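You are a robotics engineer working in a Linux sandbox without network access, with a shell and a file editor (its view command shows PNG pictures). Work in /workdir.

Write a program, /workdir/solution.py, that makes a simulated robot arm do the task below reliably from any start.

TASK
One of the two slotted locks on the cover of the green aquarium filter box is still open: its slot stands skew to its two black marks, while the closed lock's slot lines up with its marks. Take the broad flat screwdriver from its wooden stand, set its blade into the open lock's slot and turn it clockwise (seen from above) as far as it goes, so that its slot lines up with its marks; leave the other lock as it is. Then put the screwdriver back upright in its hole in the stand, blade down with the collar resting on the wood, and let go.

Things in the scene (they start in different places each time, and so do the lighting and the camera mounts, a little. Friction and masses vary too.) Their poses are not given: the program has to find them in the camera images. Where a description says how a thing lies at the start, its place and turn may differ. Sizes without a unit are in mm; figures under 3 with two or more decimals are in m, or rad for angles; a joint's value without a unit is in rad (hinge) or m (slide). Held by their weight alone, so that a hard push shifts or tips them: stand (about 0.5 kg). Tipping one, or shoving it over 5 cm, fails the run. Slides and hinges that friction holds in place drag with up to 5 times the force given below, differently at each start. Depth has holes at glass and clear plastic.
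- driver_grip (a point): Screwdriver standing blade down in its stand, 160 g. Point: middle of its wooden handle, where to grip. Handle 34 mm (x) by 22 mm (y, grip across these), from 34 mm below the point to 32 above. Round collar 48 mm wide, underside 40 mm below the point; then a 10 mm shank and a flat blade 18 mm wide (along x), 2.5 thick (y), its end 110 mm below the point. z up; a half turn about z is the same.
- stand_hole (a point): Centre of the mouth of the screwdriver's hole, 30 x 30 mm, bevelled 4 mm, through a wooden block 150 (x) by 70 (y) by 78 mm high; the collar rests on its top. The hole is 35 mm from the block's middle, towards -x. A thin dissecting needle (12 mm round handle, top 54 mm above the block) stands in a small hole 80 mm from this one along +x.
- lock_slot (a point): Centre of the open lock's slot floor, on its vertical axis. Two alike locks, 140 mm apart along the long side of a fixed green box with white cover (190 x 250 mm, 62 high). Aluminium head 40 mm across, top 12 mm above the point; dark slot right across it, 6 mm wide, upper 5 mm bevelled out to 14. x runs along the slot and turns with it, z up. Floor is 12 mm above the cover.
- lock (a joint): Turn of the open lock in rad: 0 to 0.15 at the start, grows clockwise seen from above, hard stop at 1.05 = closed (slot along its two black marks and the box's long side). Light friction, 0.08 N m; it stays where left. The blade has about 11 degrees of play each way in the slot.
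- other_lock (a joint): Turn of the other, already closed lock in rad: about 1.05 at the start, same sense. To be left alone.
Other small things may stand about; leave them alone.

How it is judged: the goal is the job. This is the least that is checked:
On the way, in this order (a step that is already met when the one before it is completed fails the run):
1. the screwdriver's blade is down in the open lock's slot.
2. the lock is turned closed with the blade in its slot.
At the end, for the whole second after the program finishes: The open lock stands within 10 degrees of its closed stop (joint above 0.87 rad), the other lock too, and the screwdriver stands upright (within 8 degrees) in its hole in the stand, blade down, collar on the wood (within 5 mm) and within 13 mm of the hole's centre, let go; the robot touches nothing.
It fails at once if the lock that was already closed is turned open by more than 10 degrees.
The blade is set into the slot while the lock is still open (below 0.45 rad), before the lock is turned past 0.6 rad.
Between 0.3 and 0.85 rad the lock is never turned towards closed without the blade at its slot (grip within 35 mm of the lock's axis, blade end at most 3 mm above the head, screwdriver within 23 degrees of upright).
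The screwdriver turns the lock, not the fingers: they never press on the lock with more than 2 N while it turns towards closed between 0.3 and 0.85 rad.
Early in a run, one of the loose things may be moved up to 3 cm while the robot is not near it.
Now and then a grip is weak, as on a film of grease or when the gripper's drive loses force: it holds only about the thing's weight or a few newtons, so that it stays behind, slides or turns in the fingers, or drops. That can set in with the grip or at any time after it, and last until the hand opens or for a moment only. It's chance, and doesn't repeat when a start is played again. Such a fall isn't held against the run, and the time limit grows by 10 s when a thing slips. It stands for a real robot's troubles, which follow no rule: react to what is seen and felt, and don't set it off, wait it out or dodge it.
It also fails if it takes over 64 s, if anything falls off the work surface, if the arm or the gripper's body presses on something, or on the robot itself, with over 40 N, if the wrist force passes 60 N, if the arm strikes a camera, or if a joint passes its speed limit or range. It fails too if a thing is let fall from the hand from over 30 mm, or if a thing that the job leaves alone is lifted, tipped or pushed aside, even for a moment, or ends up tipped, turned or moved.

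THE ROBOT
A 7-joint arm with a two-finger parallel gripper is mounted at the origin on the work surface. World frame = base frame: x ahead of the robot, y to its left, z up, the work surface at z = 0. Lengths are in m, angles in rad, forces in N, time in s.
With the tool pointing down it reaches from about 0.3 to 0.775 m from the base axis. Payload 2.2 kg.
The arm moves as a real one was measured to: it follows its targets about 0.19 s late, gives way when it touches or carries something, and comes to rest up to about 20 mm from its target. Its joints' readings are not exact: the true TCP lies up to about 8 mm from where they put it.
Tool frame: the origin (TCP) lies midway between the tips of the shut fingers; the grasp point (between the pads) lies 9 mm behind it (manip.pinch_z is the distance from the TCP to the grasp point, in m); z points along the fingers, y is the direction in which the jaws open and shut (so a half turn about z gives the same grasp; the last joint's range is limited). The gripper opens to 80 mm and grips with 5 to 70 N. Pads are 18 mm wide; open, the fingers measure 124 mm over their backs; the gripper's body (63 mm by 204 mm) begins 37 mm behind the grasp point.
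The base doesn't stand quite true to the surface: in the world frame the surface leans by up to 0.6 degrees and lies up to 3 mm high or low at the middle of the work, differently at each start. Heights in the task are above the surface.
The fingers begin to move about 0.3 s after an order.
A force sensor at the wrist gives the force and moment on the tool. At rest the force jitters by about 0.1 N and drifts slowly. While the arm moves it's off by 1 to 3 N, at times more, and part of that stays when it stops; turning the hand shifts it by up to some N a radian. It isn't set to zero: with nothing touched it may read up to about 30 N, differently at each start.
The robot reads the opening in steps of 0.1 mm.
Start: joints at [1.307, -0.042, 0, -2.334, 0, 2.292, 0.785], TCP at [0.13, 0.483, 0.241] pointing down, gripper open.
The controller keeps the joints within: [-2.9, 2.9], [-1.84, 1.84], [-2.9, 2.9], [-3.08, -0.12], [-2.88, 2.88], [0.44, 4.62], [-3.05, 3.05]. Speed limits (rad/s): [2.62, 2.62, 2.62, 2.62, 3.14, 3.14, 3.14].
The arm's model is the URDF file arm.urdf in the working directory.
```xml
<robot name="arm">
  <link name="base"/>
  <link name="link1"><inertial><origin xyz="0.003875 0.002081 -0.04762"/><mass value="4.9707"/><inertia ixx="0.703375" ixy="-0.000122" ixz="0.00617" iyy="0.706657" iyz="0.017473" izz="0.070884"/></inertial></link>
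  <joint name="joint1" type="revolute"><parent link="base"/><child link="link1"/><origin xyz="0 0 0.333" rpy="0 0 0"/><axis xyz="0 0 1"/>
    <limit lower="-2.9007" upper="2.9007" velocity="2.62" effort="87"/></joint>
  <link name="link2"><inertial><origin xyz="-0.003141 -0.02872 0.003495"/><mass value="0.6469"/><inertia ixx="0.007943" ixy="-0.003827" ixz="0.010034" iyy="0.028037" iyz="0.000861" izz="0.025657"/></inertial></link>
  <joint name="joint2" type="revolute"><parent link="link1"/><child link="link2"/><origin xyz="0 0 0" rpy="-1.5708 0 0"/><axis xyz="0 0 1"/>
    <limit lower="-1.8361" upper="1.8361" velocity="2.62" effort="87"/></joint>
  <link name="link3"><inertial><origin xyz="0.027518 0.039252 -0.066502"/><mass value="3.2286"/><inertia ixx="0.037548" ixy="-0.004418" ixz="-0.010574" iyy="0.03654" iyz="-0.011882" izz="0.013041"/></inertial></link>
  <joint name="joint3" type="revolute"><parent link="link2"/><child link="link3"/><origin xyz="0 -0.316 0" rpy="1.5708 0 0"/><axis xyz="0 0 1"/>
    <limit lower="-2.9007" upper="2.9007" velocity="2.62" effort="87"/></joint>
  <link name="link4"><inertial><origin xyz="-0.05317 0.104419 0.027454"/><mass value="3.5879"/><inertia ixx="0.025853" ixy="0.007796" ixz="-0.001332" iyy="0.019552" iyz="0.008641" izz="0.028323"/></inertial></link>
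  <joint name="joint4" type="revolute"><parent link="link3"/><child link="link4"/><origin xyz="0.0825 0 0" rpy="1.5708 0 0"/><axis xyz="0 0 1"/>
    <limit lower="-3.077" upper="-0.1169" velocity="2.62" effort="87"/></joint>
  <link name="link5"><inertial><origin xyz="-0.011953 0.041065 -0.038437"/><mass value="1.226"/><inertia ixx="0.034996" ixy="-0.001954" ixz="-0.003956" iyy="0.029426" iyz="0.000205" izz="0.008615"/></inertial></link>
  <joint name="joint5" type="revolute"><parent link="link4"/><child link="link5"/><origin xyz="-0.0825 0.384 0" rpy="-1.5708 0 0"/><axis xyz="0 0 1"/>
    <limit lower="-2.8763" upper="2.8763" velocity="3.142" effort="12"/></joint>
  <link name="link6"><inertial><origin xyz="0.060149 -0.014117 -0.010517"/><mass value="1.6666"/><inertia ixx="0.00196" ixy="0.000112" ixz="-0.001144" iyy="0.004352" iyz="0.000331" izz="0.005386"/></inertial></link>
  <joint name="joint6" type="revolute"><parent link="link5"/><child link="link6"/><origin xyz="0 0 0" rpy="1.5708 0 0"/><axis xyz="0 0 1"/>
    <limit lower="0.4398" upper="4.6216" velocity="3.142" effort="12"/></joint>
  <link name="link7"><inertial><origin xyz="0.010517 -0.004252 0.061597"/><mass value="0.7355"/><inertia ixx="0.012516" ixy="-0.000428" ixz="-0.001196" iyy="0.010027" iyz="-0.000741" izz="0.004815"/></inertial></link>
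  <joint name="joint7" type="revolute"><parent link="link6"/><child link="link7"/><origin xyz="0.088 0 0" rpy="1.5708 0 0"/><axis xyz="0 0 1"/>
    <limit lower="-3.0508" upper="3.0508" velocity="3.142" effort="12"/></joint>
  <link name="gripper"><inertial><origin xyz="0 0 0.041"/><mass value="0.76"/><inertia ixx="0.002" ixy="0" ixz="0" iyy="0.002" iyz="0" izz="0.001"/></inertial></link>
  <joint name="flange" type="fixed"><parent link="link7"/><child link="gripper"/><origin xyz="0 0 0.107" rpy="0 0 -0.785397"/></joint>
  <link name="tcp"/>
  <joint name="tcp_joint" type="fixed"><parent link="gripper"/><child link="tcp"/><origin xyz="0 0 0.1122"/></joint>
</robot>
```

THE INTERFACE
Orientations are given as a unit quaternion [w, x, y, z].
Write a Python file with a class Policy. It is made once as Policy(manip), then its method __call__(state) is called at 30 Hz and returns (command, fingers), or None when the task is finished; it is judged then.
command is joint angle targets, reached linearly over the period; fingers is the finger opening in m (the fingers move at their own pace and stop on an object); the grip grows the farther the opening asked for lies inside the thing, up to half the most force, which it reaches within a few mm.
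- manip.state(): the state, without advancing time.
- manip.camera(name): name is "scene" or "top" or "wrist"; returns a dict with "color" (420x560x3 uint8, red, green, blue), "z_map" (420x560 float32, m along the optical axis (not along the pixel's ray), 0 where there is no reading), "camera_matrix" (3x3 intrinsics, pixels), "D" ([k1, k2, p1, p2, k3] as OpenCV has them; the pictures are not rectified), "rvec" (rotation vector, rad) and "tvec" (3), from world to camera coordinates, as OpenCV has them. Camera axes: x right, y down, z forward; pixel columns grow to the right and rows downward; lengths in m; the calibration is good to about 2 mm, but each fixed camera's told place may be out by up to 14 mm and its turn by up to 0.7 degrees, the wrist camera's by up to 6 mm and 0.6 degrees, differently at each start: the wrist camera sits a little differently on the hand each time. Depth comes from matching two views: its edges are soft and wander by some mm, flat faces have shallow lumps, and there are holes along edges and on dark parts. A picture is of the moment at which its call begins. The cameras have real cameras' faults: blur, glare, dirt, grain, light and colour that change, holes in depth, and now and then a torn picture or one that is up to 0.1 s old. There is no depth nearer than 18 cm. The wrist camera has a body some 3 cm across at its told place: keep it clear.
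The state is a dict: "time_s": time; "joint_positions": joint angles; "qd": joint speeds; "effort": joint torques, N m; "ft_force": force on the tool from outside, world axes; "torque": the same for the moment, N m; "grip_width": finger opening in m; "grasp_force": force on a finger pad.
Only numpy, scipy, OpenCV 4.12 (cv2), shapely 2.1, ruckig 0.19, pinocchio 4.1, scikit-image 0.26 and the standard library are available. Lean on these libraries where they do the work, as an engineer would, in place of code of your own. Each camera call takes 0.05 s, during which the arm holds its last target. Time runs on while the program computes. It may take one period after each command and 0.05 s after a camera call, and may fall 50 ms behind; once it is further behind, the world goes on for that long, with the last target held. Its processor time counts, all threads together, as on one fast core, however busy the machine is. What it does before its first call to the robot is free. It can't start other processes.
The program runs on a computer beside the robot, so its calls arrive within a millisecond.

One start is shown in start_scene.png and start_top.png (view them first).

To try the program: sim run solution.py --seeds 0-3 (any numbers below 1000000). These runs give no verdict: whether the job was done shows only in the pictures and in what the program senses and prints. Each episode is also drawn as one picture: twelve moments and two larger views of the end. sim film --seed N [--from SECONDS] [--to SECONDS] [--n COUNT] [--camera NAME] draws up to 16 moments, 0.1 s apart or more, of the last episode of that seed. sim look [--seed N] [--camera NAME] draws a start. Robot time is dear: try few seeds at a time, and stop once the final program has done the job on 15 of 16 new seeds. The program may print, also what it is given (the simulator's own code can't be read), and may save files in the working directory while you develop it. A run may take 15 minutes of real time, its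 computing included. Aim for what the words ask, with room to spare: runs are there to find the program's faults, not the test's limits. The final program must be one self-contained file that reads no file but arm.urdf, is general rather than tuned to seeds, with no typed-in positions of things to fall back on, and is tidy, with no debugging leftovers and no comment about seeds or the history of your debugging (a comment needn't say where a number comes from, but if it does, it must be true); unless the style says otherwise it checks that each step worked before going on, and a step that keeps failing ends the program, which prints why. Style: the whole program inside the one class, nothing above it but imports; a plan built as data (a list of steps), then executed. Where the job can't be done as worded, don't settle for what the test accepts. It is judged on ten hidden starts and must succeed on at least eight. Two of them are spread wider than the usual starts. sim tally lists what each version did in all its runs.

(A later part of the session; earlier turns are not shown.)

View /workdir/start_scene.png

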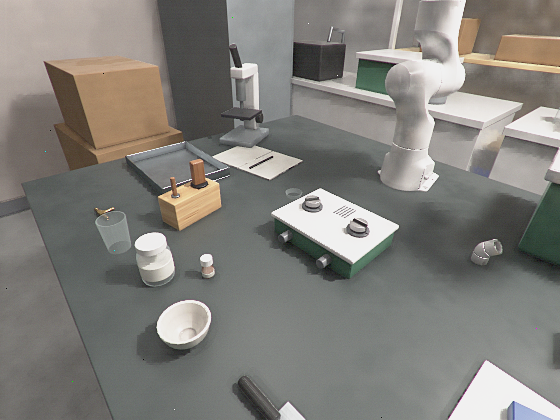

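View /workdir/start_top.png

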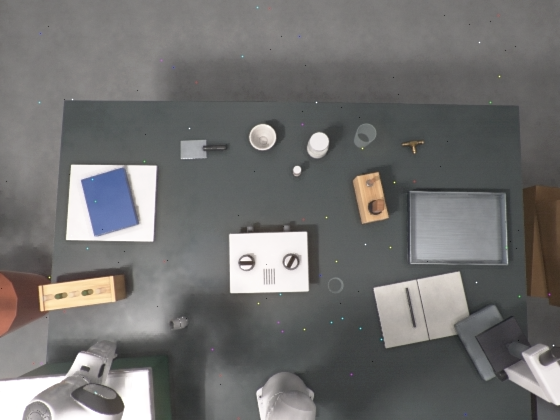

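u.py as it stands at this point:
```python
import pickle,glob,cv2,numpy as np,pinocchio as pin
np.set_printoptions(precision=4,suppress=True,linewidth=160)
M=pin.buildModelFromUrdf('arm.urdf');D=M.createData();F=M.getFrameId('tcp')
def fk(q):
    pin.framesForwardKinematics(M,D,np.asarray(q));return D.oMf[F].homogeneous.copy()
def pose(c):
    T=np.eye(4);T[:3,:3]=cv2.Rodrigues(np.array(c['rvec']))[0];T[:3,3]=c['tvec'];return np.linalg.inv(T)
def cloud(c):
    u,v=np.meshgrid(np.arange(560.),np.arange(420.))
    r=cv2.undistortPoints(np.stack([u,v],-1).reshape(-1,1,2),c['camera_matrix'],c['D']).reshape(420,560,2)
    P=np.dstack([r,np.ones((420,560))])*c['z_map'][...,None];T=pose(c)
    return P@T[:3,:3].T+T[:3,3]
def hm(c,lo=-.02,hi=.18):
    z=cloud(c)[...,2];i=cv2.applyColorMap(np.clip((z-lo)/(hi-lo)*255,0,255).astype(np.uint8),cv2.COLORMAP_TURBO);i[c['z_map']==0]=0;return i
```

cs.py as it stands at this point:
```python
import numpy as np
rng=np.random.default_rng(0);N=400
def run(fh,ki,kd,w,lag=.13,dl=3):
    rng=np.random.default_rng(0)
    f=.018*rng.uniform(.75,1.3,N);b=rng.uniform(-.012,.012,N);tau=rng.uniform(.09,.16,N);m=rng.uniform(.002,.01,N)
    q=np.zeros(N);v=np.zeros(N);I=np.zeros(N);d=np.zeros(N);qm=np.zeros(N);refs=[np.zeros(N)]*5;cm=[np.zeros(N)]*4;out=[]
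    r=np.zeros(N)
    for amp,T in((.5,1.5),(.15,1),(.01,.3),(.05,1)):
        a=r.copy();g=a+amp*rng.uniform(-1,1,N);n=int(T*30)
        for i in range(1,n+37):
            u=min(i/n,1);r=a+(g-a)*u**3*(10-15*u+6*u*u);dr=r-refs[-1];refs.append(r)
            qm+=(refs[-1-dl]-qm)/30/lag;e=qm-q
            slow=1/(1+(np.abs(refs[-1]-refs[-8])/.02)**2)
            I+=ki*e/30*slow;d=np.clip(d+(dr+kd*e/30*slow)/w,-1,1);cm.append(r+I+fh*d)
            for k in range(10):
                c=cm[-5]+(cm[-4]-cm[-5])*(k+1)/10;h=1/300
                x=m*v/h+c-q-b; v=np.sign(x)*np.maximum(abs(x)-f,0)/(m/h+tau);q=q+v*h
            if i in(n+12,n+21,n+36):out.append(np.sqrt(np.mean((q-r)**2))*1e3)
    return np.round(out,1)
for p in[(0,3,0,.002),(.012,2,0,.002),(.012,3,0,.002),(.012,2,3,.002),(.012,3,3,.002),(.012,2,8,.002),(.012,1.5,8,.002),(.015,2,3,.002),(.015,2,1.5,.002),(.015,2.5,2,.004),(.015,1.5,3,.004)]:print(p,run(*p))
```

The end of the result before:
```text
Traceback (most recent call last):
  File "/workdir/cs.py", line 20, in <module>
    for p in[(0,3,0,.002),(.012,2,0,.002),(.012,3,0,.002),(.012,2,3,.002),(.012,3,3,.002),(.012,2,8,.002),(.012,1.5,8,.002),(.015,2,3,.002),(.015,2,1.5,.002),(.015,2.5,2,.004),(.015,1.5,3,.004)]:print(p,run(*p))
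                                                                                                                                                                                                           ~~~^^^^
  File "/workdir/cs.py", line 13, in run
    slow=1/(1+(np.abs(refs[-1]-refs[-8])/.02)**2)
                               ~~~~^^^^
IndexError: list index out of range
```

```bash
cd /workdir; sed -i 's/refs=\[np.zeros(N)\]\*5;cm=\[np.zeros(N)\]\*4/refs=[np.zeros(N)]*9;cm=[np.zeros(N)]*6/' cs.py; python3 cs.py
cat > v.py <<'E'
from u import *
import time
def view(c):
    P=cloud(c);T=pose(c);return dict(P=P,ok=c['z_map']>0,T=T,c=c)
def plane(v,ctr,rad,z0):
    P=v['P'][v['ok']];P=P[np.linalg.norm(P[:,:2]-ctr,axis=1)<rad];A=np.c_[P[:,:2]-ctr,np.ones(len(P))]
    m=abs(P[:,2]-z0)<.02;w=np.array([0,0,np.median(P[m,2])])
    for tol in(.005,.003,.002):
        m=abs(P[:,2]-A@w)<tol;w=np.linalg.lstsq(A[m],P[m,2],rcond=None)[0]
    return w
def rect(v,img,ctr,w,dz,yaw,half,g):
    s=np.arange(-half,half+g/2,g);x,y=np.meshgrid(s,s,indexing='ij');X=x*np.cos(yaw)-y*np.sin(yaw);Y=x*np.sin(yaw)+y*np.cos(yaw)
    W=np.dstack([X+ctr[0],Y+ctr[1],w[2]+dz+w[0]*X+w[1]*Y]);c=v['c']
    uv=cv2.projectPoints(W.reshape(-1,3),c['rvec'],c['tvec'],c['camera_matrix'],c['D'])[0].reshape(*x.shape,2).astype(np.float32)
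    return cv2.remap(img,uv,None,cv2.INTER_LINEAR)
R=[]
for f,ctr,yaw in zip(sorted(glob.glob('d/ex*')),([.555,.074],[.637,.149]),np.radians([73.5,105.5])):
    log,pics=pickle.load(open(f,'rb'));r=[];r2=[]
    for i in(1,2,3):
        v=view(pics[i][1]);w=plane(v,np.array(ctr),.09,.065)
        r.append(rect(v,v['c']['color'],ctr,w,.024,yaw,.14,.0005)[:,130:-130,::-1])
        h=(v['P'][...,2]-w[2]-(v['P'][...,:2]-ctr)@w[:2]).astype(np.float32)
        H=cv2.applyColorMap(np.clip((h+.005)/.035*255,0,255).astype(np.uint8),cv2.COLORMAP_TURBO);H[~v['ok']]=0
        r2.append(rect(v,H,ctr,w,.024,yaw,.14,.0005)[:,130:-130])
    R.append(np.hstack(r+r2))
cv2.imwrite('m.png',np.vstack(R))
E
python3 v.py
```

View /workdir/m.png

```text
(0, 3, 0, 0.002) [3.7 3.3 3.3 3.6 4.1 3.9 6.5 5.7 3.5 5.3 4.2 3.8]
(0.012, 2, 0, 0.002) [4.  3.5 3.3 3.6 3.1 2.7 4.8 4.3 2.7 3.7 3.2 2.5]
(0.012, 3, 0, 0.002) [4.4 4.4 4.2 5.  5.1 4.1 6.5 5.7 3.4 4.6 4.2 3.7]
(0.012, 2, 3, 0.002) [3.5 2.8 2.2 2.7 2.  1.7 3.9 3.3 2.  2.3 1.7 1.4]
(0.012, 3, 3, 0.002) [3.7 3.4 2.7 3.  3.  2.5 3.7 2.2 1.4 2.6 2.5 2.3]
(0.012, 2, 8, 0.002) [3.2 2.5 2.  2.7 1.9 1.6 4.  3.3 1.9 2.2 1.6 1.3]
(0.012, 1.5, 8, 0.002) [3.7 2.7 1.9 3.9 2.4 1.4 3.9 3.5 2.6 3.1 1.9 1.2]
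(0.015, 2, 3, 0.002) [3.5 2.8 2.1 2.2 1.9 1.6 3.2 2.2 1.3 1.8 1.5 1.4]
(0.015, 2, 1.5, 0.002) [3.9 3.  2.4 2.4 2.2 2.  3.2 2.3 1.3 1.9 1.7 1.7]
(0.015, 2.5, 2, 0.004) [4.3 3.6 2.9 3.  2.9 2.7 3.4 2.3 2.  2.2 2.1 2.2]
(0.015, 1.5, 3, 0.004) [3.9 3.  2.2 2.6 2.  1.6 3.3 2.8 1.8 2.1 1.6 1.3]
```

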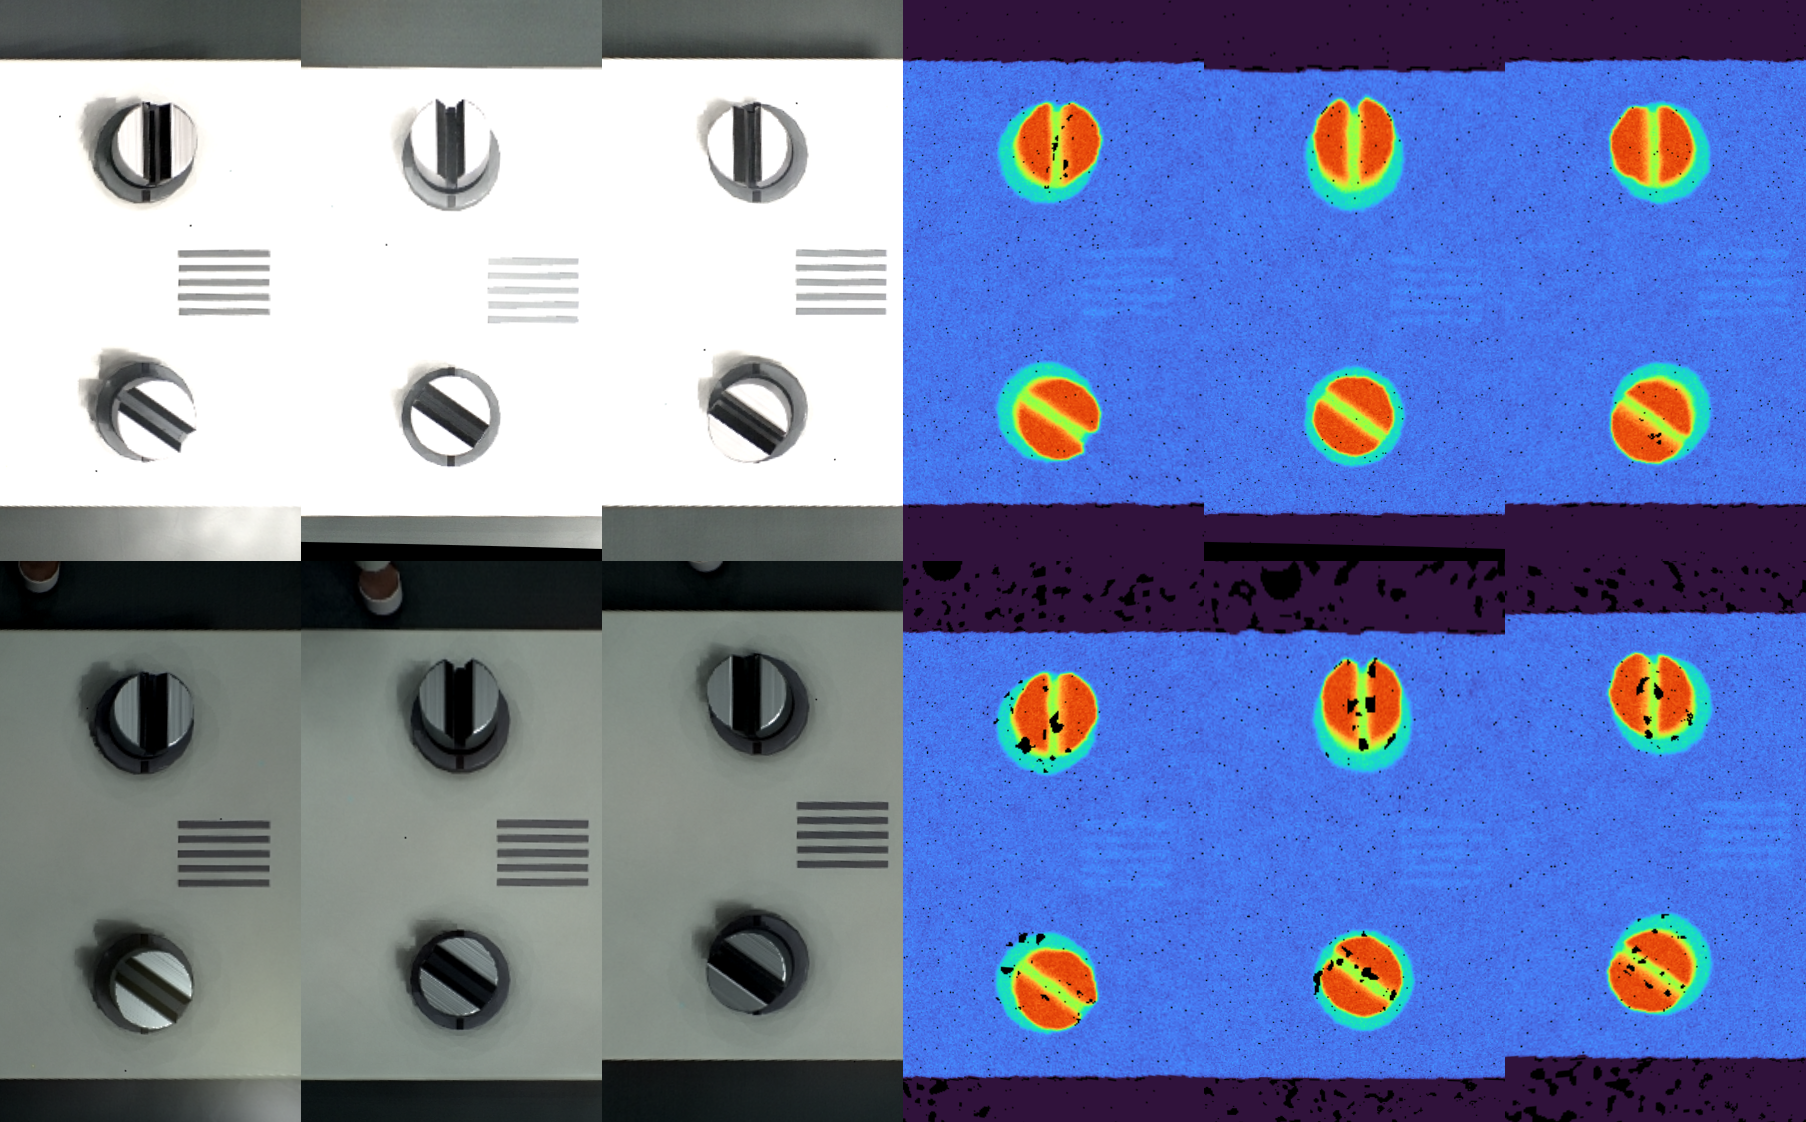

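```bash
cd /workdir; cat > solution.py <<'E'
from collections import Counter, deque
from types import SimpleNamespace

import cv2
import numpy as np
import pinocchio as pin
import ruckig
from scipy.optimize import least_squares
from scipy.spatial.transform import Rotation


class Policy:
    """Closes the filter box's open lock with the screwdriver and puts the screwdriver back.

    A hand pose is [x, y, z, yaw] of the TCP, fingers pointing down. Steps are generators that
    yield once per control period and raise Fault when their check fails.
    """

    DT = 1 / 30

    # Sizes from the task, in m and rad.
    COVER, COVER_HEIGHT = (0.250, 0.190), 0.062
    LOCK_SPACING, HEAD_RADIUS, HEAD_HEIGHT = 0.140, 0.020, 0.024
    SLOT_DEPTH, SLOT_MOUTH, LOCK_TRAVEL, BLADE_PLAY = 0.012, 0.014, 1.05, np.radians(11)
    BLOCK, BLOCK_HEIGHT, HOLE_OFFSET = (0.150, 0.070), 0.078, 0.035
    HANDLE, TOP_TO_COLLAR, TOP_TO_BLADE = (0.034, 0.022), 0.072, 0.142

    # Choices for the motion.
    TRAVEL_HEIGHT = 0.27
    GRIP_BELOW_TOP = 0.028
    OPEN, SHUT = 0.08, 0.0
    FAST = ([0.45, 0.45, 0.30, 1.9], [1.2, 1.2, 1.0, 6.0])
    CARRY = ([0.30, 0.30, 0.20, 1.6], [0.8, 0.8, 0.7, 5.0])
    NEAR = ([0.06, 0.06, 0.09, 0.8], [0.3, 0.3, 0.4, 3.0])
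    TOUCH = ([0.025, 0.025, 0.025, 0.6], [0.3, 0.3, 0.3, 3.0])
    # Lag of each joint behind its target that is due to friction, in rad.
    STICTION = np.array([0.008, 0.011, 0.007, 0.015, 0.012, 0.017, 0.017])

    class Fault(Exception):
        """A step's check failed; `resume` names the step to go on from, if not the plan's."""

        def __init__(self, reason, resume=None):
            super().__init__(reason)
            self.resume = resume

    def __init__(self, manip):
        cv2.setNumThreads(1)
        self.manip = manip
        self.model = pin.buildModelFromUrdf("arm.urdf")
        self.data = self.model.createData()
        self.tcp = self.model.getFrameId("tcp")
        self.rays = {}
        self.program = None
        self.plan = [
            # name, action, step to go on from after a fault, tries
            ("survey", self.survey, "survey", 4),
            ("read locks", self.read_locks, "read locks", 3),
            ("find screwdriver", self.find_screwdriver, "find screwdriver", 3),
            ("grip", self.grip, "find screwdriver", 3),
            ("lift", self.lift, "find screwdriver", 3),
            ("set blade", self.set_blade, "set blade", 3),
            ("turn", self.turn, "set blade", 3),
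            ("check lock", self.check_lock, "set blade", 3),
            ("find hole", self.find_hole, "find hole", 3),
            ("seat", self.seat, "find hole", 3),
            ("let go", self.let_go, "let go", 2),
            ("check stand", self.check_stand, "check stand", 2),
        ]

    # ---------------------------------------------------------------- execution

    def __call__(self, state):
        self.state = state
        if self.program is None:
            self.start_tracking()
            self.program = self.execute()
        try:
            next(self.program)
        except StopIteration:
            return None
        return self.track(), self.fingers

    def execute(self):
        names = [step[0] for step in self.plan]
        faults = Counter()
        index = 0
        while index < len(self.plan):
            name, action, fallback, tries = self.plan[index]
            try:
                yield from action()
                index += 1
            except self.Fault as fault:
                faults[name] += 1
                print(f"{self.state['time_s']:.1f} s, {name}: {fault}")
                if faults[name] >= tries:
                    print(f"Giving up: '{name}' failed {tries} times.")
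                    return
                index = names.index(fault.resume or fallback)
                yield
        print("Done: the lock is closed and the screwdriver is back in its stand.")

    # ---------------------------------------------------------------- steps

    def survey(self):
        """Find the box and the stand roughly, in the top camera's depth."""
        view = self.look("top")
        middle = np.array([0.53, 0.0])
        table = self.fit_plane(view, middle, 0.4, 0.0, (0.04, 0.015, 0.008))
        found = []
        for size, height, above in ((self.COVER, self.COVER_HEIGHT, 0.035),
                                    (self.BLOCK, self.BLOCK_HEIGHT, 0.085)):
            plane = self.shifted(table, middle, height)
            heights = self.heights(view, plane, 0.6, 0.005)
            evidence = ((heights > -0.014) & (heights < above)) - 0.5 * np.isfinite(heights)
            evidence[np.isnan(heights)] = 0
            xy, yaw, score = self.match([(2 * evidence, self.rectangle(size, 0.02))], plane, 0.005,
                                        np.radians(np.arange(0, 180, 5)))
            if score < 0.55:
                raise self.Fault(f"no {size[0]} x {size[1]} m top in the top camera ({score:.2f})")
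            found.append(SimpleNamespace(plane=self.shifted(plane, xy), yaw=yaw))
            yield
        self.box, self.stand = found

    def read_locks(self):
        """See both locks with the hand turned two ways, calibrate the wrist camera from the
        difference, and pick the open lock."""
        xy = self.box.plane.point[:2]
        if np.linalg.norm(self.goal[:2] - xy) > 0.1:
            yield from self.move([*self.goal[:2], self.goal[2] + 0.05, self.goal[3]], self.FAST)
        sights = []
        for side in (1, -1):
            yaw = self.middle_yaw(xy) + side * np.pi / 2
            yield from self.move([*xy, self.TRAVEL_HEIGHT - 0.02, yaw], self.FAST)
            yield from self.rest()
            view = self.look("wrist")
            plane, yaw = self.fit_top(view, self.box, self.COVER, 0.02, 0.002)
            yield
            locks = []
            for end in (-1, 1):
                guess = plane.point[:2] + end * self.LOCK_SPACING / 2 * self.heading(yaw)
                locks.append(self.fit_lock(view, self.shifted(plane, guess, self.HEAD_HEIGHT)))
                yield
            sights.append((view, plane.normal, locks))
        heads, normal = self.calibrate(sights)
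        span = heads[1] - heads[0]
        if abs(np.linalg.norm(span) - self.LOCK_SPACING) > 0.006:
            raise self.Fault(f"the locks seem {np.linalg.norm(span):.3f} m apart")
        closed = np.arctan2(span[1], span[0])
        skews = np.array([[self.half_turn(lock.yaw - closed) for lock in locks] for _, _, locks in sights])
        which = np.argmax(np.abs(skews).sum(axis=0))
        if np.abs(skews[:, 1 - which]).max() > 0.25 or np.abs(skews[:, which] - 0.97).max() > 0.25:
            raise self.Fault(f"not one open and one closed slot: skews {skews.round(2).tolist()}")
        self.lock = SimpleNamespace(plane=SimpleNamespace(point=heads[which], normal=normal),
                                    closed=closed, skew=skews[:, which].mean(), done=False)
        self.stand.plane.point[2] = heads[which][2] - self.HEAD_HEIGHT - self.COVER_HEIGHT + self.BLOCK_HEIGHT

    def find_screwdriver(self):
        self.fingers = self.OPEN
        yield from self.rise(self.FAST)
        xy = self.stand.plane.point[:2]
        yaw = self.reachable_yaw(self.stand.yaw, xy, self.goal[3])
        yield from self.move([*(xy - 0.015 * self.heading(yaw)), self.TRAVEL_HEIGHT, yaw], self.FAST)
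        yield from self.rest()
        yield from self.see_screwdriver()

    def grip(self):
        top = self.handle.point
        yaw = self.reachable_yaw(self.handle.yaw, top, self.goal[3])
        yield from self.move([*top[:2], top[2] + 0.025, yaw], self.CARRY)
        yield from self.settle(0.003)
        height = top[2] - self.GRIP_BELOW_TOP - self.manip.pinch_z
        if (yield from self.move([*top[:2], height, yaw], self.NEAR, force=8.0)):
            raise self.Fault("the hand touched something on the way down to the handle")
        yield from self.settle(0.0015)
        hand = self.hand()
        self.free = False
        yield from self.set_fingers(self.SHUT)
        if abs(self.state["grip_width"] - self.HANDLE[1]) > 0.004:
            width = self.state["grip_width"]
            yield from self.set_fingers(self.OPEN)
            raise self.Fault(f"the fingers shut to {width:.3f} m, not on the handle's flats")
        # Blade end in the hand's frame; the fingers centre it in y.
        blade = np.linalg.solve(hand, [*(top - self.TOP_TO_BLADE * self.stand.plane.normal), 1])
        self.blade = np.array([blade[0], 0.0, blade[2]])

    def lift(self):
        yield from self.move([*self.goal[:2], self.goal[2] + 0.03, self.goal[3]], self.NEAR)
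        self.free = True
        yield from self.rest()
        self.look("wrist")
        yield from self.rise(self.CARRY)
        self.look("wrist")

    def set_blade(self):
        head = self.lock.plane.point
        sweep = self.lock.skew + self.BLADE_PLAY + 0.1
        yaw = self.reachable_yaw(self.lock.closed + self.lock.skew, head, self.goal[3], sweep)
        above = self.blade_at(head + [0, 0, 0.012], yaw)
        if np.linalg.norm(above[:2] - self.goal[:2]) > 0.08:
            yield from self.move([*above[:2], self.TRAVEL_HEIGHT, yaw], self.CARRY)
        yield from self.move(above, self.CARRY)
        yield from self.settle(0.001)
        self.look("wrist")
        floor = head[2] - self.SLOT_DEPTH
        touched = yield from self.press(floor - 0.02, 7.0)
        self.look("wrist")
        gap = self.blade_end()[2] - floor
        if not touched or abs(gap) > 0.005:
            yield from self.back_off(0.03)
            raise self.Fault(f"the blade stopped {gap * 1000:.0f} mm above the slot's floor")

    def turn(self):
        stop = self.goal[3] - self.lock.skew - self.BLADE_PLAY
        goal = self.blade_at(self.blade_end(self.pose_matrix(self.goal)), stop - 0.1)
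        yield from self.move(goal, self.TOUCH, twist=0.6)
        yield from self.rest()
        self.look("wrist")
        yield from self.move([*self.goal[:3], self.hand_pose()[3] + 0.8 * self.BLADE_PLAY], self.NEAR)
        yield from self.rest()
        yield from self.back_off(0.03)

    def check_lock(self):
        head, yaw = self.lock.plane.point, self.goal[3]
        yield from self.move([*(head[:2] - 0.05 * self.heading(yaw)), self.goal[2] + 0.02, yaw], self.CARRY)
        yield from self.rest()
        seen = self.fit_lock(self.look("wrist"), self.lock.plane)
        self.lock.skew = self.half_turn(seen.yaw - self.lock.closed)
        if abs(self.lock.skew) > np.radians(5):
            raise self.Fault(f"the slot is still {np.degrees(self.lock.skew):.0f} degrees from its marks")
        self.lock.done = True

    def find_hole(self):
        yield from self.rise(self.CARRY)
        xy = self.stand.plane.point[:2]
        yaw = self.reachable_yaw(self.stand.yaw, xy, self.goal[3])
        yield from self.move([*(xy - 0.045 * self.heading(yaw)), self.TRAVEL_HEIGHT, yaw], self.CARRY)
        yield from self.rest()
        self.stand.plane, self.stand.yaw = self.fit_top(self.look("wrist"), self.stand, self.BLOCK, 0.045, 0.0015)

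    def seat(self):
        hole, yaw = self.hole(), self.goal[3]
        above = self.blade_at(hole + [0, 0, 0.015], yaw)
        yield from self.move([*above[:2], self.goal[2], yaw], self.CARRY)
        yield from self.move(above, self.CARRY)
        yield from self.settle(0.002)
        self.look("wrist")
        seated = hole[2] - (self.TOP_TO_BLADE - self.TOP_TO_COLLAR)
        touched = yield from self.move(self.blade_at([*hole[:2], seated + 0.012], yaw), self.NEAR, force=5.0)
        if not touched:
            touched = yield from self.press(seated - 0.02, 4.0)
        gap = self.blade_end()[2] - seated
        if not touched or gap > 0.045:
            yield from self.back_off(0.03)
            raise self.Fault(f"the collar stopped {gap * 1000:.0f} mm above the wood")

    def let_go(self):
        yield from self.set_fingers(self.OPEN)
        self.free = True
        yield from self.rise(self.CARRY)

    def check_stand(self):
        yield from self.rest()
        yield from self.see_screwdriver()
        off = np.linalg.norm((self.handle.point - self.hole())[:2])
        if off > 0.011:
            raise self.Fault(f"the screwdriver stands {off * 1000:.0f} mm off the hole's centre")

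    # ---------------------------------------------------------------- perception

    def see_screwdriver(self):
        """Measure the stand and the top of the handle standing in it."""
        view = self.look("wrist")
        plane, yaw = self.fit_top(view, self.stand, self.BLOCK, 0.045, 0.0015)
        yield
        level = self.shifted(plane, plane.point[:2], self.TOP_TO_COLLAR)
        evidence = self.on_plane(self.heights(view, level, 0.075, 0.001))
        xy, handle_yaw, score = self.match([(evidence, self.rectangle(self.HANDLE, 0.006))], level, 0.001,
                                           yaw + np.radians(np.arange(-90, 90, 3)))
        self.stand.plane, self.stand.yaw = plane, yaw
        if score < 0.5:
            raise self.Fault(f"no upright handle over the stand ({score:.2f})")
        if (xy - plane.point[:2]) @ self.heading(yaw) > 0:
            self.stand.yaw += np.pi
        self.handle = SimpleNamespace(point=self.shifted(level, xy).point, yaw=handle_yaw)

    def hole(self):
        plane = self.stand.plane
        return self.shifted(plane, plane.point[:2] - self.HOLE_OFFSET * self.heading(self.stand.yaw)).point

    def look(self, name):
        """Take a picture, with the camera's pose and every pixel's point in the world."""
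        image = self.manip.camera(name)
        hand = self.hand(self.manip.state())
        pose = np.eye(4)
        pose[:3, :3], pose[:3, 3] = Rotation.from_rotvec(image["rvec"]).as_matrix(), image["tvec"]
        pose = np.linalg.inv(pose)
        if name == "wrist":
            pose = hand @ self.mount_fix @ np.linalg.solve(hand, pose)
        if name not in self.rays:
            rows, columns = image["z_map"].shape
            pixels = np.dstack(np.meshgrid(np.arange(columns), np.arange(rows))).astype(np.float32)
            rays = cv2.undistortPoints(pixels.reshape(-1, 1, 2), image["camera_matrix"], image["D"])
            self.rays[name] = cv2.convertPointsToHomogeneous(rays).reshape(rows, columns, 3)
        depth = np.where(image["z_map"] > 0, image["z_map"], np.float32("nan"))
        points = cv2.transform(self.rays[name] * depth[..., None], pose[:3])
        grey = cv2.cvtColor(image["color"], cv2.COLOR_RGB2GRAY).astype(np.float32)
        return SimpleNamespace(image=image, pose=pose, hand=hand, points=points, grey=grey)

    def calibrate(self, sights):
        """Shift and tilt the wrist camera's mount until the views agree on the lock heads and the
        cover's normal; returns those."""
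        def correction(x):
            fix = np.eye(4)
            fix[:3, :3], fix[:2, 3] = Rotation.from_rotvec([*x[2:], 0]).as_matrix(), x[:2]
            return fix

        def features(x):
            rows = []
            for view, normal, locks in sights:
                seen = np.array([[*locks[0].point, 1], [*locks[1].point, 1], [*normal, 0]])
                rows.append((view.hand @ correction(x) @ np.linalg.solve(view.hand, seen.T))[:3].T)
            return np.array(rows)

        fit = least_squares(lambda x: np.diff(features(x), axis=0).ravel(), np.zeros(4))
        if np.abs(fit.x[:2]).max() > 0.015 or np.abs(fit.fun).max() > 0.004:
            raise self.Fault("the two views of the locks disagree")
        self.mount_fix = correction(fit.x) @ self.mount_fix
        mean = features(fit.x).mean(axis=0)
        return mean[:2], mean[2]

    def fit_top(self, view, guess, size, slack, cell):
        """Plane (through its middle) and yaw of a rectangular top within `slack` of the guess."""
        xy, height = guess.plane.point[:2], guess.plane.point[2]
        plane = self.fit_plane(view, xy, size[0] / 2, height, (0.03, 0.005, 0.0025))
        evidence = self.on_plane(self.heights(view, plane, np.hypot(*size) / 2 + 0.012 + slack, cell))
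        xy, yaw, score = self.match([(evidence, self.rectangle(size, 0.008))], plane, cell,
                                    guess.yaw + np.radians(np.arange(-21, 22, 3)))
        if score < 0.5:
            raise self.Fault(f"no {size[0]} x {size[1]} m top under the wrist camera ({score:.2f})")
        return self.shifted(plane, xy), yaw

    def fit_lock(self, view, plane):
        """Centre and slot direction of the lock head whose top is near the plane's point."""
        cell, half = 0.001, 0.034
        relief = self.on_plane(self.heights(view, plane, half, cell))
        grey = self.rectify(view, view.grey, plane, half, cell)
        dark, bright = np.nanpercentile(grey, [10, 70])
        shade = np.nan_to_num(np.clip(2 * (grey - dark) / (bright - dark + 10) - 1, -1, 1))

        def head(rim, half_slot):
            def shape(u, v):
                radius = np.hypot(u, v) - self.HEAD_RADIUS
                return np.maximum(radius, half_slot - np.abs(v)), radius - rim
            return shape, self.HEAD_RADIUS + 0.005

        xy, yaw, score = self.match([(relief, head(0.004, 0.005)), (shade, head(0.0, self.SLOT_MOUTH / 2))],
                                    plane, cell, np.radians(np.arange(0, 180, 4)))
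        if score < 0.35:
            raise self.Fault(f"no slotted head where a lock should be ({score:.2f})")
        return SimpleNamespace(point=self.shifted(plane, xy).point, yaw=yaw)

    def fit_plane(self, view, xy, radius, height, tolerances):
        """The nearly level plane that most points around `xy` and near `height` lie on."""
        points = view.points[::3, ::3].reshape(-1, 3).astype(float)
        points = points[(np.linalg.norm(points[:, :2] - xy, axis=1) < radius)
                        & (np.abs(points[:, 2] - height) < tolerances[0])]
        if len(points) < 100:
            raise self.Fault("too little depth on the surface")
        terms = np.c_[points[:, :2] - xy, np.ones(len(points))]
        weights = np.array([0, 0, np.median(points[:, 2])])
        for tolerance in (*tolerances[1:], tolerances[-1]):
            near = np.abs(points[:, 2] - terms @ weights) < tolerance
            weights = np.linalg.lstsq(terms[near], points[near, 2], rcond=None)[0]
        normal = np.array([-weights[0], -weights[1], 1])
        return SimpleNamespace(point=np.array([*xy, weights[2]]), normal=normal / np.linalg.norm(normal))

    @staticmethod
    def shifted(plane, xy, lift=0.0):
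        """The plane raised by `lift`, with its point moved to `xy`."""
        z = plane.point[2] + lift - (xy - plane.point[:2]) @ plane.normal[:2] / plane.normal[2]
        return SimpleNamespace(point=np.array([*xy, z]), normal=plane.normal)

    @staticmethod
    def project(view, points):
        """Pixels of world points."""
        local = (points - view.pose[:3, 3]) @ view.pose[:3, :3]
        x, y = local[..., 0] / local[..., 2], local[..., 1] / local[..., 2]
        k1, k2, p1, p2, k3 = view.image["D"]
        r2 = np.minimum(x * x + y * y, 1.5)
        gain = 1 + r2 * (k1 + r2 * (k2 + r2 * k3))
        bent = np.stack([x * gain + 2 * p1 * x * y + p2 * (r2 + 2 * x * x),
                         y * gain + 2 * p2 * x * y + p1 * (r2 + 2 * y * y)], axis=-1)
        matrix = view.image["camera_matrix"]
        return (bent * np.diag(matrix)[:2] + matrix[:2, 2]).astype(np.float32)

    def rectify(self, view, picture, plane, half, cell):
        """The picture laid onto a square of the plane; rows run along x, columns along y."""
        count = round(half / cell)
        x, y = np.mgrid[-count:count + 1, -count:count + 1] * cell
        z = -(x * plane.normal[0] + y * plane.normal[1]) / plane.normal[2]
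        pixels = self.project(view, plane.point + np.dstack([x, y, z]))
        return cv2.remap(picture, pixels, None, cv2.INTER_NEAREST, borderValue=np.nan)

    def heights(self, view, plane, half, cell):
        """Height over the plane of what is seen through each of its cells; NaN without depth."""
        heights = cv2.transform(view.points, np.array([[*plane.normal, -plane.normal @ plane.point]]))
        return self.rectify(view, heights, plane, half, cell)

    @staticmethod
    def on_plane(heights):
        """+1 where the plane is a surface, -1 where one sees through it, 0 where hidden."""
        return (np.abs(heights) < 0.005).astype(np.float32) - (heights <= -0.005)

    @staticmethod
    def rectangle(size, rim):
        def shape(u, v):
            distance = np.maximum(np.abs(u) - size[0] / 2, np.abs(v) - size[1] / 2)
            return distance, distance - rim
        return shape, np.hypot(size[0] / 2 + rim, size[1] / 2 + rim)

    @staticmethod
    def match(layers, plane, cell, yaws):
        """Best place, yaw and score (at most 1) of templates in maps of evidence.

        A template is (shape, reach); shape(u, v) gives the signed distances to the part that
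        should be +1 and to the outline around it, within which the rest should be -1.
        """
        count = int(np.ceil(max(reach for _, (_, reach) in layers) / cell))
        x, y = np.mgrid[-count:count + 1, -count:count + 1].astype(np.float32) * cell
        maps = [cv2.GaussianBlur(evidence.astype(np.float32), (0, 0), 1.0) for evidence, _ in layers]
        scores = []
        for yaw in yaws:
            c, s = float(np.cos(yaw)), float(np.sin(yaw))
            total = 0
            for evidence, (_, (shape, _)) in zip(maps, layers):
                inner, outer = (np.clip(0.5 - d / cell, 0, 1) for d in shape(c * x + s * y, c * y - s * x))
                kernel = inner / inner.sum() - (outer - inner) / (outer - inner).sum()
                total = total + cv2.matchTemplate(evidence, kernel.astype(np.float32), cv2.TM_CCORR)
            scores.append(total / (2 * len(layers)))
        scores = np.array(scores)
        best = np.unravel_index(scores.argmax(), scores.shape)
        peak = np.array(best, float)
        for axis in range(3):
            if 0 < best[axis] < scores.shape[axis] - 1:
                line = scores[best[:axis] + (slice(best[axis] - 1, best[axis] + 2),) + best[axis + 1:]]
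                peak[axis] += (line[2] - line[0]) / (2 * (2 * line[1] - line[0] - line[2]) + 1e-9)
        xy = plane.point[:2] + (peak[1:] - (np.array(scores.shape[1:]) - 1) / 2) * cell
        return xy, np.interp(peak[0], np.arange(len(yaws)), yaws), scores[best]

    # ---------------------------------------------------------------- geometry

    @staticmethod
    def heading(yaw):
        return np.array([np.cos(yaw), np.sin(yaw)])

    @staticmethod
    def half_turn(angle):
        """The angle between two lines, in [-pi/2, pi/2)."""
        return (angle + np.pi / 2) % np.pi - np.pi / 2

    @staticmethod
    def middle_yaw(xy):
        """The hand's yaw over `xy` with the last joint in the middle of its range."""
        return np.arctan2(xy[1], xy[0]) + np.pi / 4

    def reachable_yaw(self, line, xy, near, sweep=0.0):
        """The yaw along `line` closest to `near` from which the hand can turn `sweep` clockwise."""
        middle = self.middle_yaw(xy)
        yaws = middle + self.half_turn(line - middle) + np.pi * np.array([-1, 0, 1])
        return min((yaw for yaw in yaws if sweep - 2.75 < yaw - middle < 2.75), key=lambda yaw: abs(yaw - near))

    @staticmethod
    def pose_matrix(pose):
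        matrix = np.eye(4)
        matrix[:3, :3] = Rotation.from_euler("ZX", [pose[3], np.pi]).as_matrix()
        matrix[:3, 3] = pose[:3]
        return matrix

    def forward(self, joints):
        pin.framesForwardKinematics(self.model, self.data, np.asarray(joints, float))
        return self.data.oMf[self.tcp].homogeneous.copy()

    def inverse(self, pose, joints):
        """Joints for the pose, near the given ones and with the third left as it is."""
        target, joints, used = self.pose_matrix(pose), joints.copy(), [0, 1, 3, 4, 5, 6]
        for _ in range(10):
            now = self.forward(joints)
            error = np.r_[target[:3, 3] - now[:3, 3], pin.log3(target[:3, :3] @ now[:3, :3].T)]
            if np.abs(error).max() < 1e-6:
                break
            jacobian = pin.computeFrameJacobian(self.model, self.data, joints, self.tcp,
                                                pin.LOCAL_WORLD_ALIGNED)[:, used]
            joints[used] += np.linalg.solve(jacobian.T @ jacobian + 1e-4 * np.eye(6), jacobian.T @ error)
        return joints

    def hand(self, state=None):
        return self.forward((state or self.state)["joint_positions"])

    def hand_pose(self):
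        hand = self.hand()
        return np.array([*hand[:3, 3], self.goal[3] + self.half_turn(np.arctan2(hand[1, 0], hand[0, 0]) - self.goal[3])])

    def blade_end(self, hand=None):
        return ((self.hand() if hand is None else hand) @ [*self.blade, 1])[:3]

    def blade_at(self, point, yaw):
        """The hand pose that puts the blade's end at the point."""
        return np.array([*(point - self.blade_end(self.pose_matrix([0, 0, 0, yaw]))), yaw])

    # ---------------------------------------------------------------- motion

    def start_tracking(self):
        hand = self.hand()
        self.goal = np.array([*hand[:3, 3], np.arctan2(hand[1, 0], hand[0, 0])])
        self.joints = np.array(self.state["joint_positions"], float)
        self.history = deque([self.joints] * 8, maxlen=8)
        self.expected = self.joints.copy()
        self.trim, self.push = np.zeros(7), np.zeros(7)
        self.fingers, self.free, self.mount_fix = self.OPEN, True, np.eye(4)

    def track(self):
        """Joint targets for the goal pose, with a push against friction and, while the hand is
        free of contact, a trim that integrates away what error is left."""
        self.joints = self.inverse(self.goal, self.joints)
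        step = self.joints - self.history[-1]
        self.history.append(self.joints)
        self.expected += (self.history[-4] - self.expected) * self.DT / 0.13
        calm = 1 / (1 + (np.abs(self.joints - self.history[0]) / 0.02) ** 2)
        error = (self.expected - self.state["joint_positions"]) * calm * self.free
        self.trim = np.clip(self.trim + 2.0 * error * self.DT, -0.05, 0.05)
        self.push = np.clip(self.push + (step + 3.0 * error * self.DT) / 0.002, -1, 1)
        return np.clip(self.joints + self.trim + self.STICTION * self.push,
                       self.model.lowerPositionLimit + 0.03, self.model.upperPositionLimit - 0.03)

    def move(self, pose, limits, force=20.0, twist=np.inf):
        """Move in a straight line; stop and return True once the wrist feels `force` or `twist`."""
        request = ruckig.InputParameter(4)
        request.current_position, request.target_position = list(self.goal), list(pose)
        request.max_velocity, request.max_acceleration = limits
        request.max_jerk = [8 * a for a in limits[1]]
        request.synchronization = ruckig.Synchronization.Phase
        path = ruckig.Trajectory(4)
        ruckig.Ruckig(4).calculate(request, path)
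        force_zero, twist_zero = np.array(self.state["ft_force"]), self.state["torque"][2]
        felt = 0
        for time in np.arange(self.DT, path.duration + self.DT, self.DT):
            self.goal = np.array(path.at_time(min(time, path.duration))[0])
            yield
            over = (np.linalg.norm(self.state["ft_force"] - force_zero) > force
                    or abs(self.state["torque"][2] - twist_zero) > twist)
            felt = felt + 1 if over else 0
            if felt >= 2:
                return True
        return False

    def rise(self, limits):
        yield from self.move([*self.goal[:2], max(self.goal[2], self.TRAVEL_HEIGHT), self.goal[3]], limits)

    def press(self, lowest, force):
        """Lower the blade's end slowly towards `lowest` until it is pushed back with `force`."""
        zero = self.state["ft_force"][2]
        touched = False
        while not touched and self.blade_end(self.pose_matrix(self.goal))[2] > lowest:
            self.goal[2] -= self.TOUCH[0][2] * self.DT
            yield
            load = self.state["ft_force"][2] - zero
            self.free = self.free and load < 2.5
            touched = load > force
        self.free = False
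        yield from self.rest()
        return touched

    def back_off(self, height):
        yield from self.move([*self.goal[:2], self.hand_pose()[2] + height, self.goal[3]], self.NEAR, force=40.0)
        self.free = True

    def rest(self):
        """Wait for the arm to stand still."""
        still = 0
        for tick in range(30):
            yield
            still = still + 1 if np.abs(self.state["qd"]).max() < 0.025 else 0
            if tick >= 7 and still >= 3:
                return

    def settle(self, tolerance):
        """Wait, for a limited time, until the hand and a point below it are where they should be."""
        probes = np.array([[0, 0, 0, 1], [0, 0, 0.1, 1]]).T
        good = 0
        for _ in range(45):
            yield
            error = np.linalg.norm((self.hand() - self.pose_matrix(self.goal)) @ probes, axis=0).max()
            good = good + 1 if error < tolerance else 0
            if good >= 3:
                return

    def set_fingers(self, opening):
        self.fingers = opening
        widths = deque(maxlen=4)
        for tick in range(45):
            yield
            widths.append(self.state["grip_width"])
            if tick > 14 and np.ptp(widths) < 0.0003:
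                return
E
cat > devtail.py <<'E'


import pickle, os
np.set_printoptions(precision=4, suppress=True, linewidth=170)
_P = Policy
class Policy(_P):
    def __init__(s, m):
        _P.__init__(s, m); s.log=[]; s.pics=[]; s.cur=''; s.tag=None
        def wrap(n,a):
            def g():
                s.cur=n; t=s.state['time_s']
                s.hook(n)
                yield from a()
                x=''
                try:
                    if n=='read locks': x=f'{s.lock.plane.point} skew {s.lock.skew:.3f} closed {s.lock.closed:.2f} n {s.lock.plane.normal} fix {s.mount_fix[:2,3]*1e3}'
                    if n in('find screwdriver','check stand'): x=f'h {s.handle.point} dyaw {s.half_turn(s.handle.yaw-s.stand.yaw):.2f} off {(s.handle.point-s.hole())*1e3}'
                    if n=='grip': x=f'blade {s.blade*1e3} w {s.state["grip_width"]:.4f} f {s.state["grasp_force"]:.1f}'
                    if n=='set blade': x=f'blade-head {(s.blade_end()-s.lock.plane.point)*1e3}'
                    if n=='check lock': x=f'skew {np.degrees(s.lock.skew):.1f}'
                    if n=='find hole': x=f'hole {s.hole()}'
                    if n=='seat': x=f'blade-hole {(s.blade_end()-s.hole())*1e3}'
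                except Exception as e: x=repr(e)
                print(f'[{s.state["time_s"]:5.1f}] {n} {x}', s.sc); s.sc=[]
            return g
        s.sc=[]
        s.plan=[(p[0],wrap(p[0],p[1]),*p[2:]) for p in s.plan]
    def hook(s,n): pass
    def match(s,*a):
        r=_P.match(*a); s.sc.append(round(float(r[2]),2)); return r
    def look(s,n):
        v=_P.look(s,n); s.pics.append(dict(step=s.cur,name=n,t=s.state['time_s'],image=v.image,pose=v.pose,hand=v.hand,blade=getattr(s,'blade',None))); return v
    def __call__(s, st):
        if s.tag is None: s.tag='%d'%(abs(st['ft_force'][2])*1000); print('tag',s.tag)
        try: r=_P.__call__(s,st)
        except Exception:
            import traceback; print(traceback.format_exc()); r=None
        if r is None or (st['time_s']>62 and not hasattr(s,'sv')):
            s.sv=1; pickle.dump((s.log,s.pics),open(f'd/run_{s.tag}.pkl','wb'))
        if r is not None: s.log.append(dict(st,step=s.cur,goal=s.goal.copy(),q=s.joints.copy(),cmd=r[0],trim=s.trim.copy(),free=s.free))
        return r
E
cat > off.py <<'E'
from u import *
import time,solution
from types import SimpleNamespace as NS
for f in sorted(glob.glob('d/ex*')):
    log,pics=pickle.load(open(f,'rb'))
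    class M:
        pinch_z=.0088
        def camera(s,n): s.i=seq.pop(0); return pics[s.i][1]
        def state(s): return pics[s.i][2]
    seq=[0,1,3,4,5]
    p=solution.Policy(M());p.state=log[0][0];p.start_tracking()
    om=p.match
    def mm(*a):
        t=time.time();r=om(*a);print('  match',r,round(time.time()-t,3));return r
    p.match=mm
    for a in(p.survey,p.read_locks,p.see_screwdriver,p.see_screwdriver):
        for _ in a():pass
        if a==p.read_locks:print(p.lock,p.mount_fix)
        if a==p.see_screwdriver:print(p.handle,p.hole(),p.stand)
E
python3 off.py
```

```text
  match (array([0.5563, 0.0777]), np.float64(1.2696268070234686), np.float32(0.8517893)) 0.022
  match (array([ 0.5595, -0.2398]), np.float64(0.2698472135427599), np.float32(0.7907473)) 0.022
  match (array([0.5533, 0.075 ]), np.float64(1.28246333424359), np.float32(0.86001253)) 0.019
  match (array([0.5327, 0.0087]), np.float64(1.2996199779259026), np.float32(0.7058376)) 0.035
  match (array([0.5723, 0.1411]), np.float64(2.2488051647109355), np.float32(0.707386)) 0.034
  match (array([0.5576, 0.0747]), np.float64(1.2802887279748913), np.float32(0.8709501)) 0.019
  match (array([0.5378, 0.0082]), np.float64(1.296109170111554), np.float32(0.743901)) 0.033
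  match (array([0.5776, 0.1411]), np.float64(2.2421128905629186), np.float32(0.74317604)) 0.034
namespace(plane=namespace(point=array([0.5749, 0.1411, 0.0963]), normal=array([-0.0191,  0.0011,  0.9998])), closed=np.float64(1.2800641784871123), skew=np.float64(0.9653948491498148), done=False) [[ 1.     -0.      0.0026  0.0021]
 [-0.      1.      0.0096 -0.0021]
 [-0.0026 -0.0096  1.      0.    ]
 [ 0.      0.      0.      1.    ]]
  match (array([ 0.5582, -0.2511]), np.float64(0.29373890813802456), np.float32(0.73130804)) 0.018
  match (array([ 0.5238, -0.2612]), np.float64(0.05870320478423538), np.float32(0.8204811)) 0.023
namespace(point=array([ 0.5238, -0.2612,  0.1586]), yaw=np.float64(0.05870320478423538)) [ 0.5247 -0.2613  0.0866] namespace(plane=namespace(point=array([ 0.5582, -0.2511,  0.0869]), normal=array([-0.0127,  0.0132,  0.9998])), yaw=np.float64(0.29373890813802456))
  match (array([ 0.5588, -0.2514]), np.float64(0.29105904331927906), np.float32(0.7560371)) 0.019
  match (array([ 0.5263, -0.2603]), np.float64(0.056749211048172155), np.float32(0.81554025)) 0.021
namespace(point=array([ 0.5263, -0.2603,  0.1586]), yaw=np.float64(0.056749211048172155)) [ 0.5253 -0.2614  0.0866] namespace(plane=namespace(point=array([ 0.5588, -0.2514,  0.0869]), normal=array([-0.0119,  0.0107,  0.9999])), yaw=np.float64(0.29105904331927906))
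  match (array([0.6188, 0.167 ]), np.float64(1.8401466117731904), np.float32(0.8574413)) 0.016
  match (array([ 0.4635, -0.1325]), np.float64(2.8534064706543947), np.float32(0.77572715)) 0.016
  match (array([0.6353, 0.1533]), np.float64(1.8412704079841944), np.float32(0.8323089)) 0.02
  match (array([0.653 , 0.0864]), np.float64(1.840972981166729), np.float32(0.6909559)) 0.034
  match (array([0.6166, 0.22  ]), np.float64(2.7874205590256476), np.float32(0.7147906)) 0.047
  match (array([0.6388, 0.147 ]), np.float64(1.8391667956669644), np.float32(0.8117508)) 0.025
  match (array([0.659 , 0.0783]), np.float64(1.8355470317946665), np.float32(0.65495837)) 0.037
  match (array([0.6219, 0.2124]), np.float64(2.798256093893231), np.float32(0.5974543)) 0.035
namespace(plane=namespace(point=array([0.6192, 0.2162, 0.0909]), normal=array([-0.0127,  0.0056,  0.9999])), closed=np.float64(1.8389370024362486), skew=np.float64(0.9539013240231906), done=False) [[ 1.     -0.      0.0032  0.0013]
 [-0.      1.      0.0036  0.004 ]
 [-0.0032 -0.0036  1.      0.    ]
 [ 0.      0.      0.      1.    ]]
  match (array([ 0.4805, -0.1544]), np.float64(2.8511057688445485), np.float32(0.7145958)) 0.019
  match (array([ 0.4444, -0.1439]), np.float64(2.9611962211960674), np.float32(0.82368064)) 0.022
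namespace(point=array([ 0.4444, -0.1439,  0.156 ]), yaw=np.float64(2.9611962211960674)) [ 0.447  -0.1444  0.084 ] namespace(plane=namespace(point=array([ 0.4805, -0.1544,  0.0844]), normal=array([-0.007 ,  0.0147,  0.9999])), yaw=np.float64(5.992698422434342))
  match (array([ 0.4789, -0.1544]), np.float64(5.988423885428051), np.float32(0.73101676)) 0.017
  match (array([ 0.4464, -0.1446]), np.float64(6.093844477786109), np.float32(0.81894886)) 0.022
namespace(point=array([ 0.4464, -0.1446,  0.156 ]), yaw=np.float64(6.093844477786109)) [ 0.4454 -0.1442  0.084 ] namespace(plane=namespace(point=array([ 0.4789, -0.1544,  0.0844]), normal=array([-0.0074,  0.0149,  0.9999])), yaw=np.float64(5.988423885428051))
```

```bash
cd /workdir; cat solution.py devtail.py > dev.py; sim run dev.py --seeds 0-1
```

```text
seed 0: ran (32.93 s)
  peaks (forces smoothed over 0.04 s; joint_speed as a share of its limit): {'wrist_N': 17.73, 'joint_speed': 0.78}
  printed:
    tag 11679
    [  0.1] survey  [0.85, 0.79]
    [  6.6] read locks [0.5751 0.141  0.0963] skew 0.962 closed 1.28 n [-0.0191  0.0012  0.9998] fix [ 2.1097 -2.2498] [0.87, 0.74, 0.76, 0.86, 0.75, 0.69]
    [  9.3] find screwdriver h [ 0.5271 -0.2602  0.1587] dyaw -0.22 off [ 0.9518  0.6627 72.0033] [0.74, 0.82]
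    [ 15.3] grip blade [ 7.7107  0.     97.8222] w 0.0219 f 34.9 []
    [ 18.0] lift  []
    23.9 s, set blade: the blade stopped 10 mm above the slot's floor
    27.8 s, set blade: the blade stopped 10 mm above the slot's floor
    31.6 s, set blade: the blade stopped 10 mm above the slot's floor
    Giving up: 'set blade' failed 3 times.
seed 1: ran (60.41 s, 0.11 s of it while the program computed)
  peaks (forces smoothed over 0.04 s; joint_speed as a share of its limit): {'wrist_N': 14.76, 'joint_speed': 0.75}
  printed:
    tag 3017
    [  0.2] survey  [0.86, 0.78]
    [  6.8] read locks [0.6194 0.2161 0.0909] skew 0.952 closed 1.84 n [-0.0128  0.006   0.9999] fix [1.3488 3.8826] [0.79, 0.63, 0.63, 0.76, 0.71, 0.71]
    [  9.5] find screwdriver h [ 0.4469 -0.1449  0.1557] dyaw 0.12 off [ 0.1119 -0.4016 72.0068] [0.75, 0.81]
    [ 14.6] grip blade [  2.9447   0.     103.7117] w 0.0219 f 34.9 []
    [ 16.9] lift  []
    [ 22.4] set blade blade-head [ 0.9239 -2.4522 -9.7271] []
    [ 27.0] turn  []
    28.7 s, check lock: the slot is still 51 degrees from its marks
    [ 33.2] set blade blade-head [ 9.4715 -4.3019 -9.2604] [0.66]
    [ 37.7] turn  []
    [ 39.4] check lock skew -0.2 [0.67]
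    [ 42.3] find hole hole [ 0.4467 -0.1448  0.0837] [0.79]
    46.5 s, seat: the collar stopped 71 mm above the wood
    [ 48.6] find hole hole [ 0.4464 -0.1448  0.0836] [0.78]
    52.8 s, seat: the collar stopped 70 mm above the wood
    [ 54.9] find hole hole [ 0.4462 -0.1447  0.0837] [0.78]
    59.1 s, seat: the collar stopped 69 mm above the wood
    Giving up: 'seat' failed 3 times.
seed 0 drawn, picture: /workdir/pics/film_8_0.png
seed 1 drawn, picture: /workdir/pics/film_8_1.png
2 run
```

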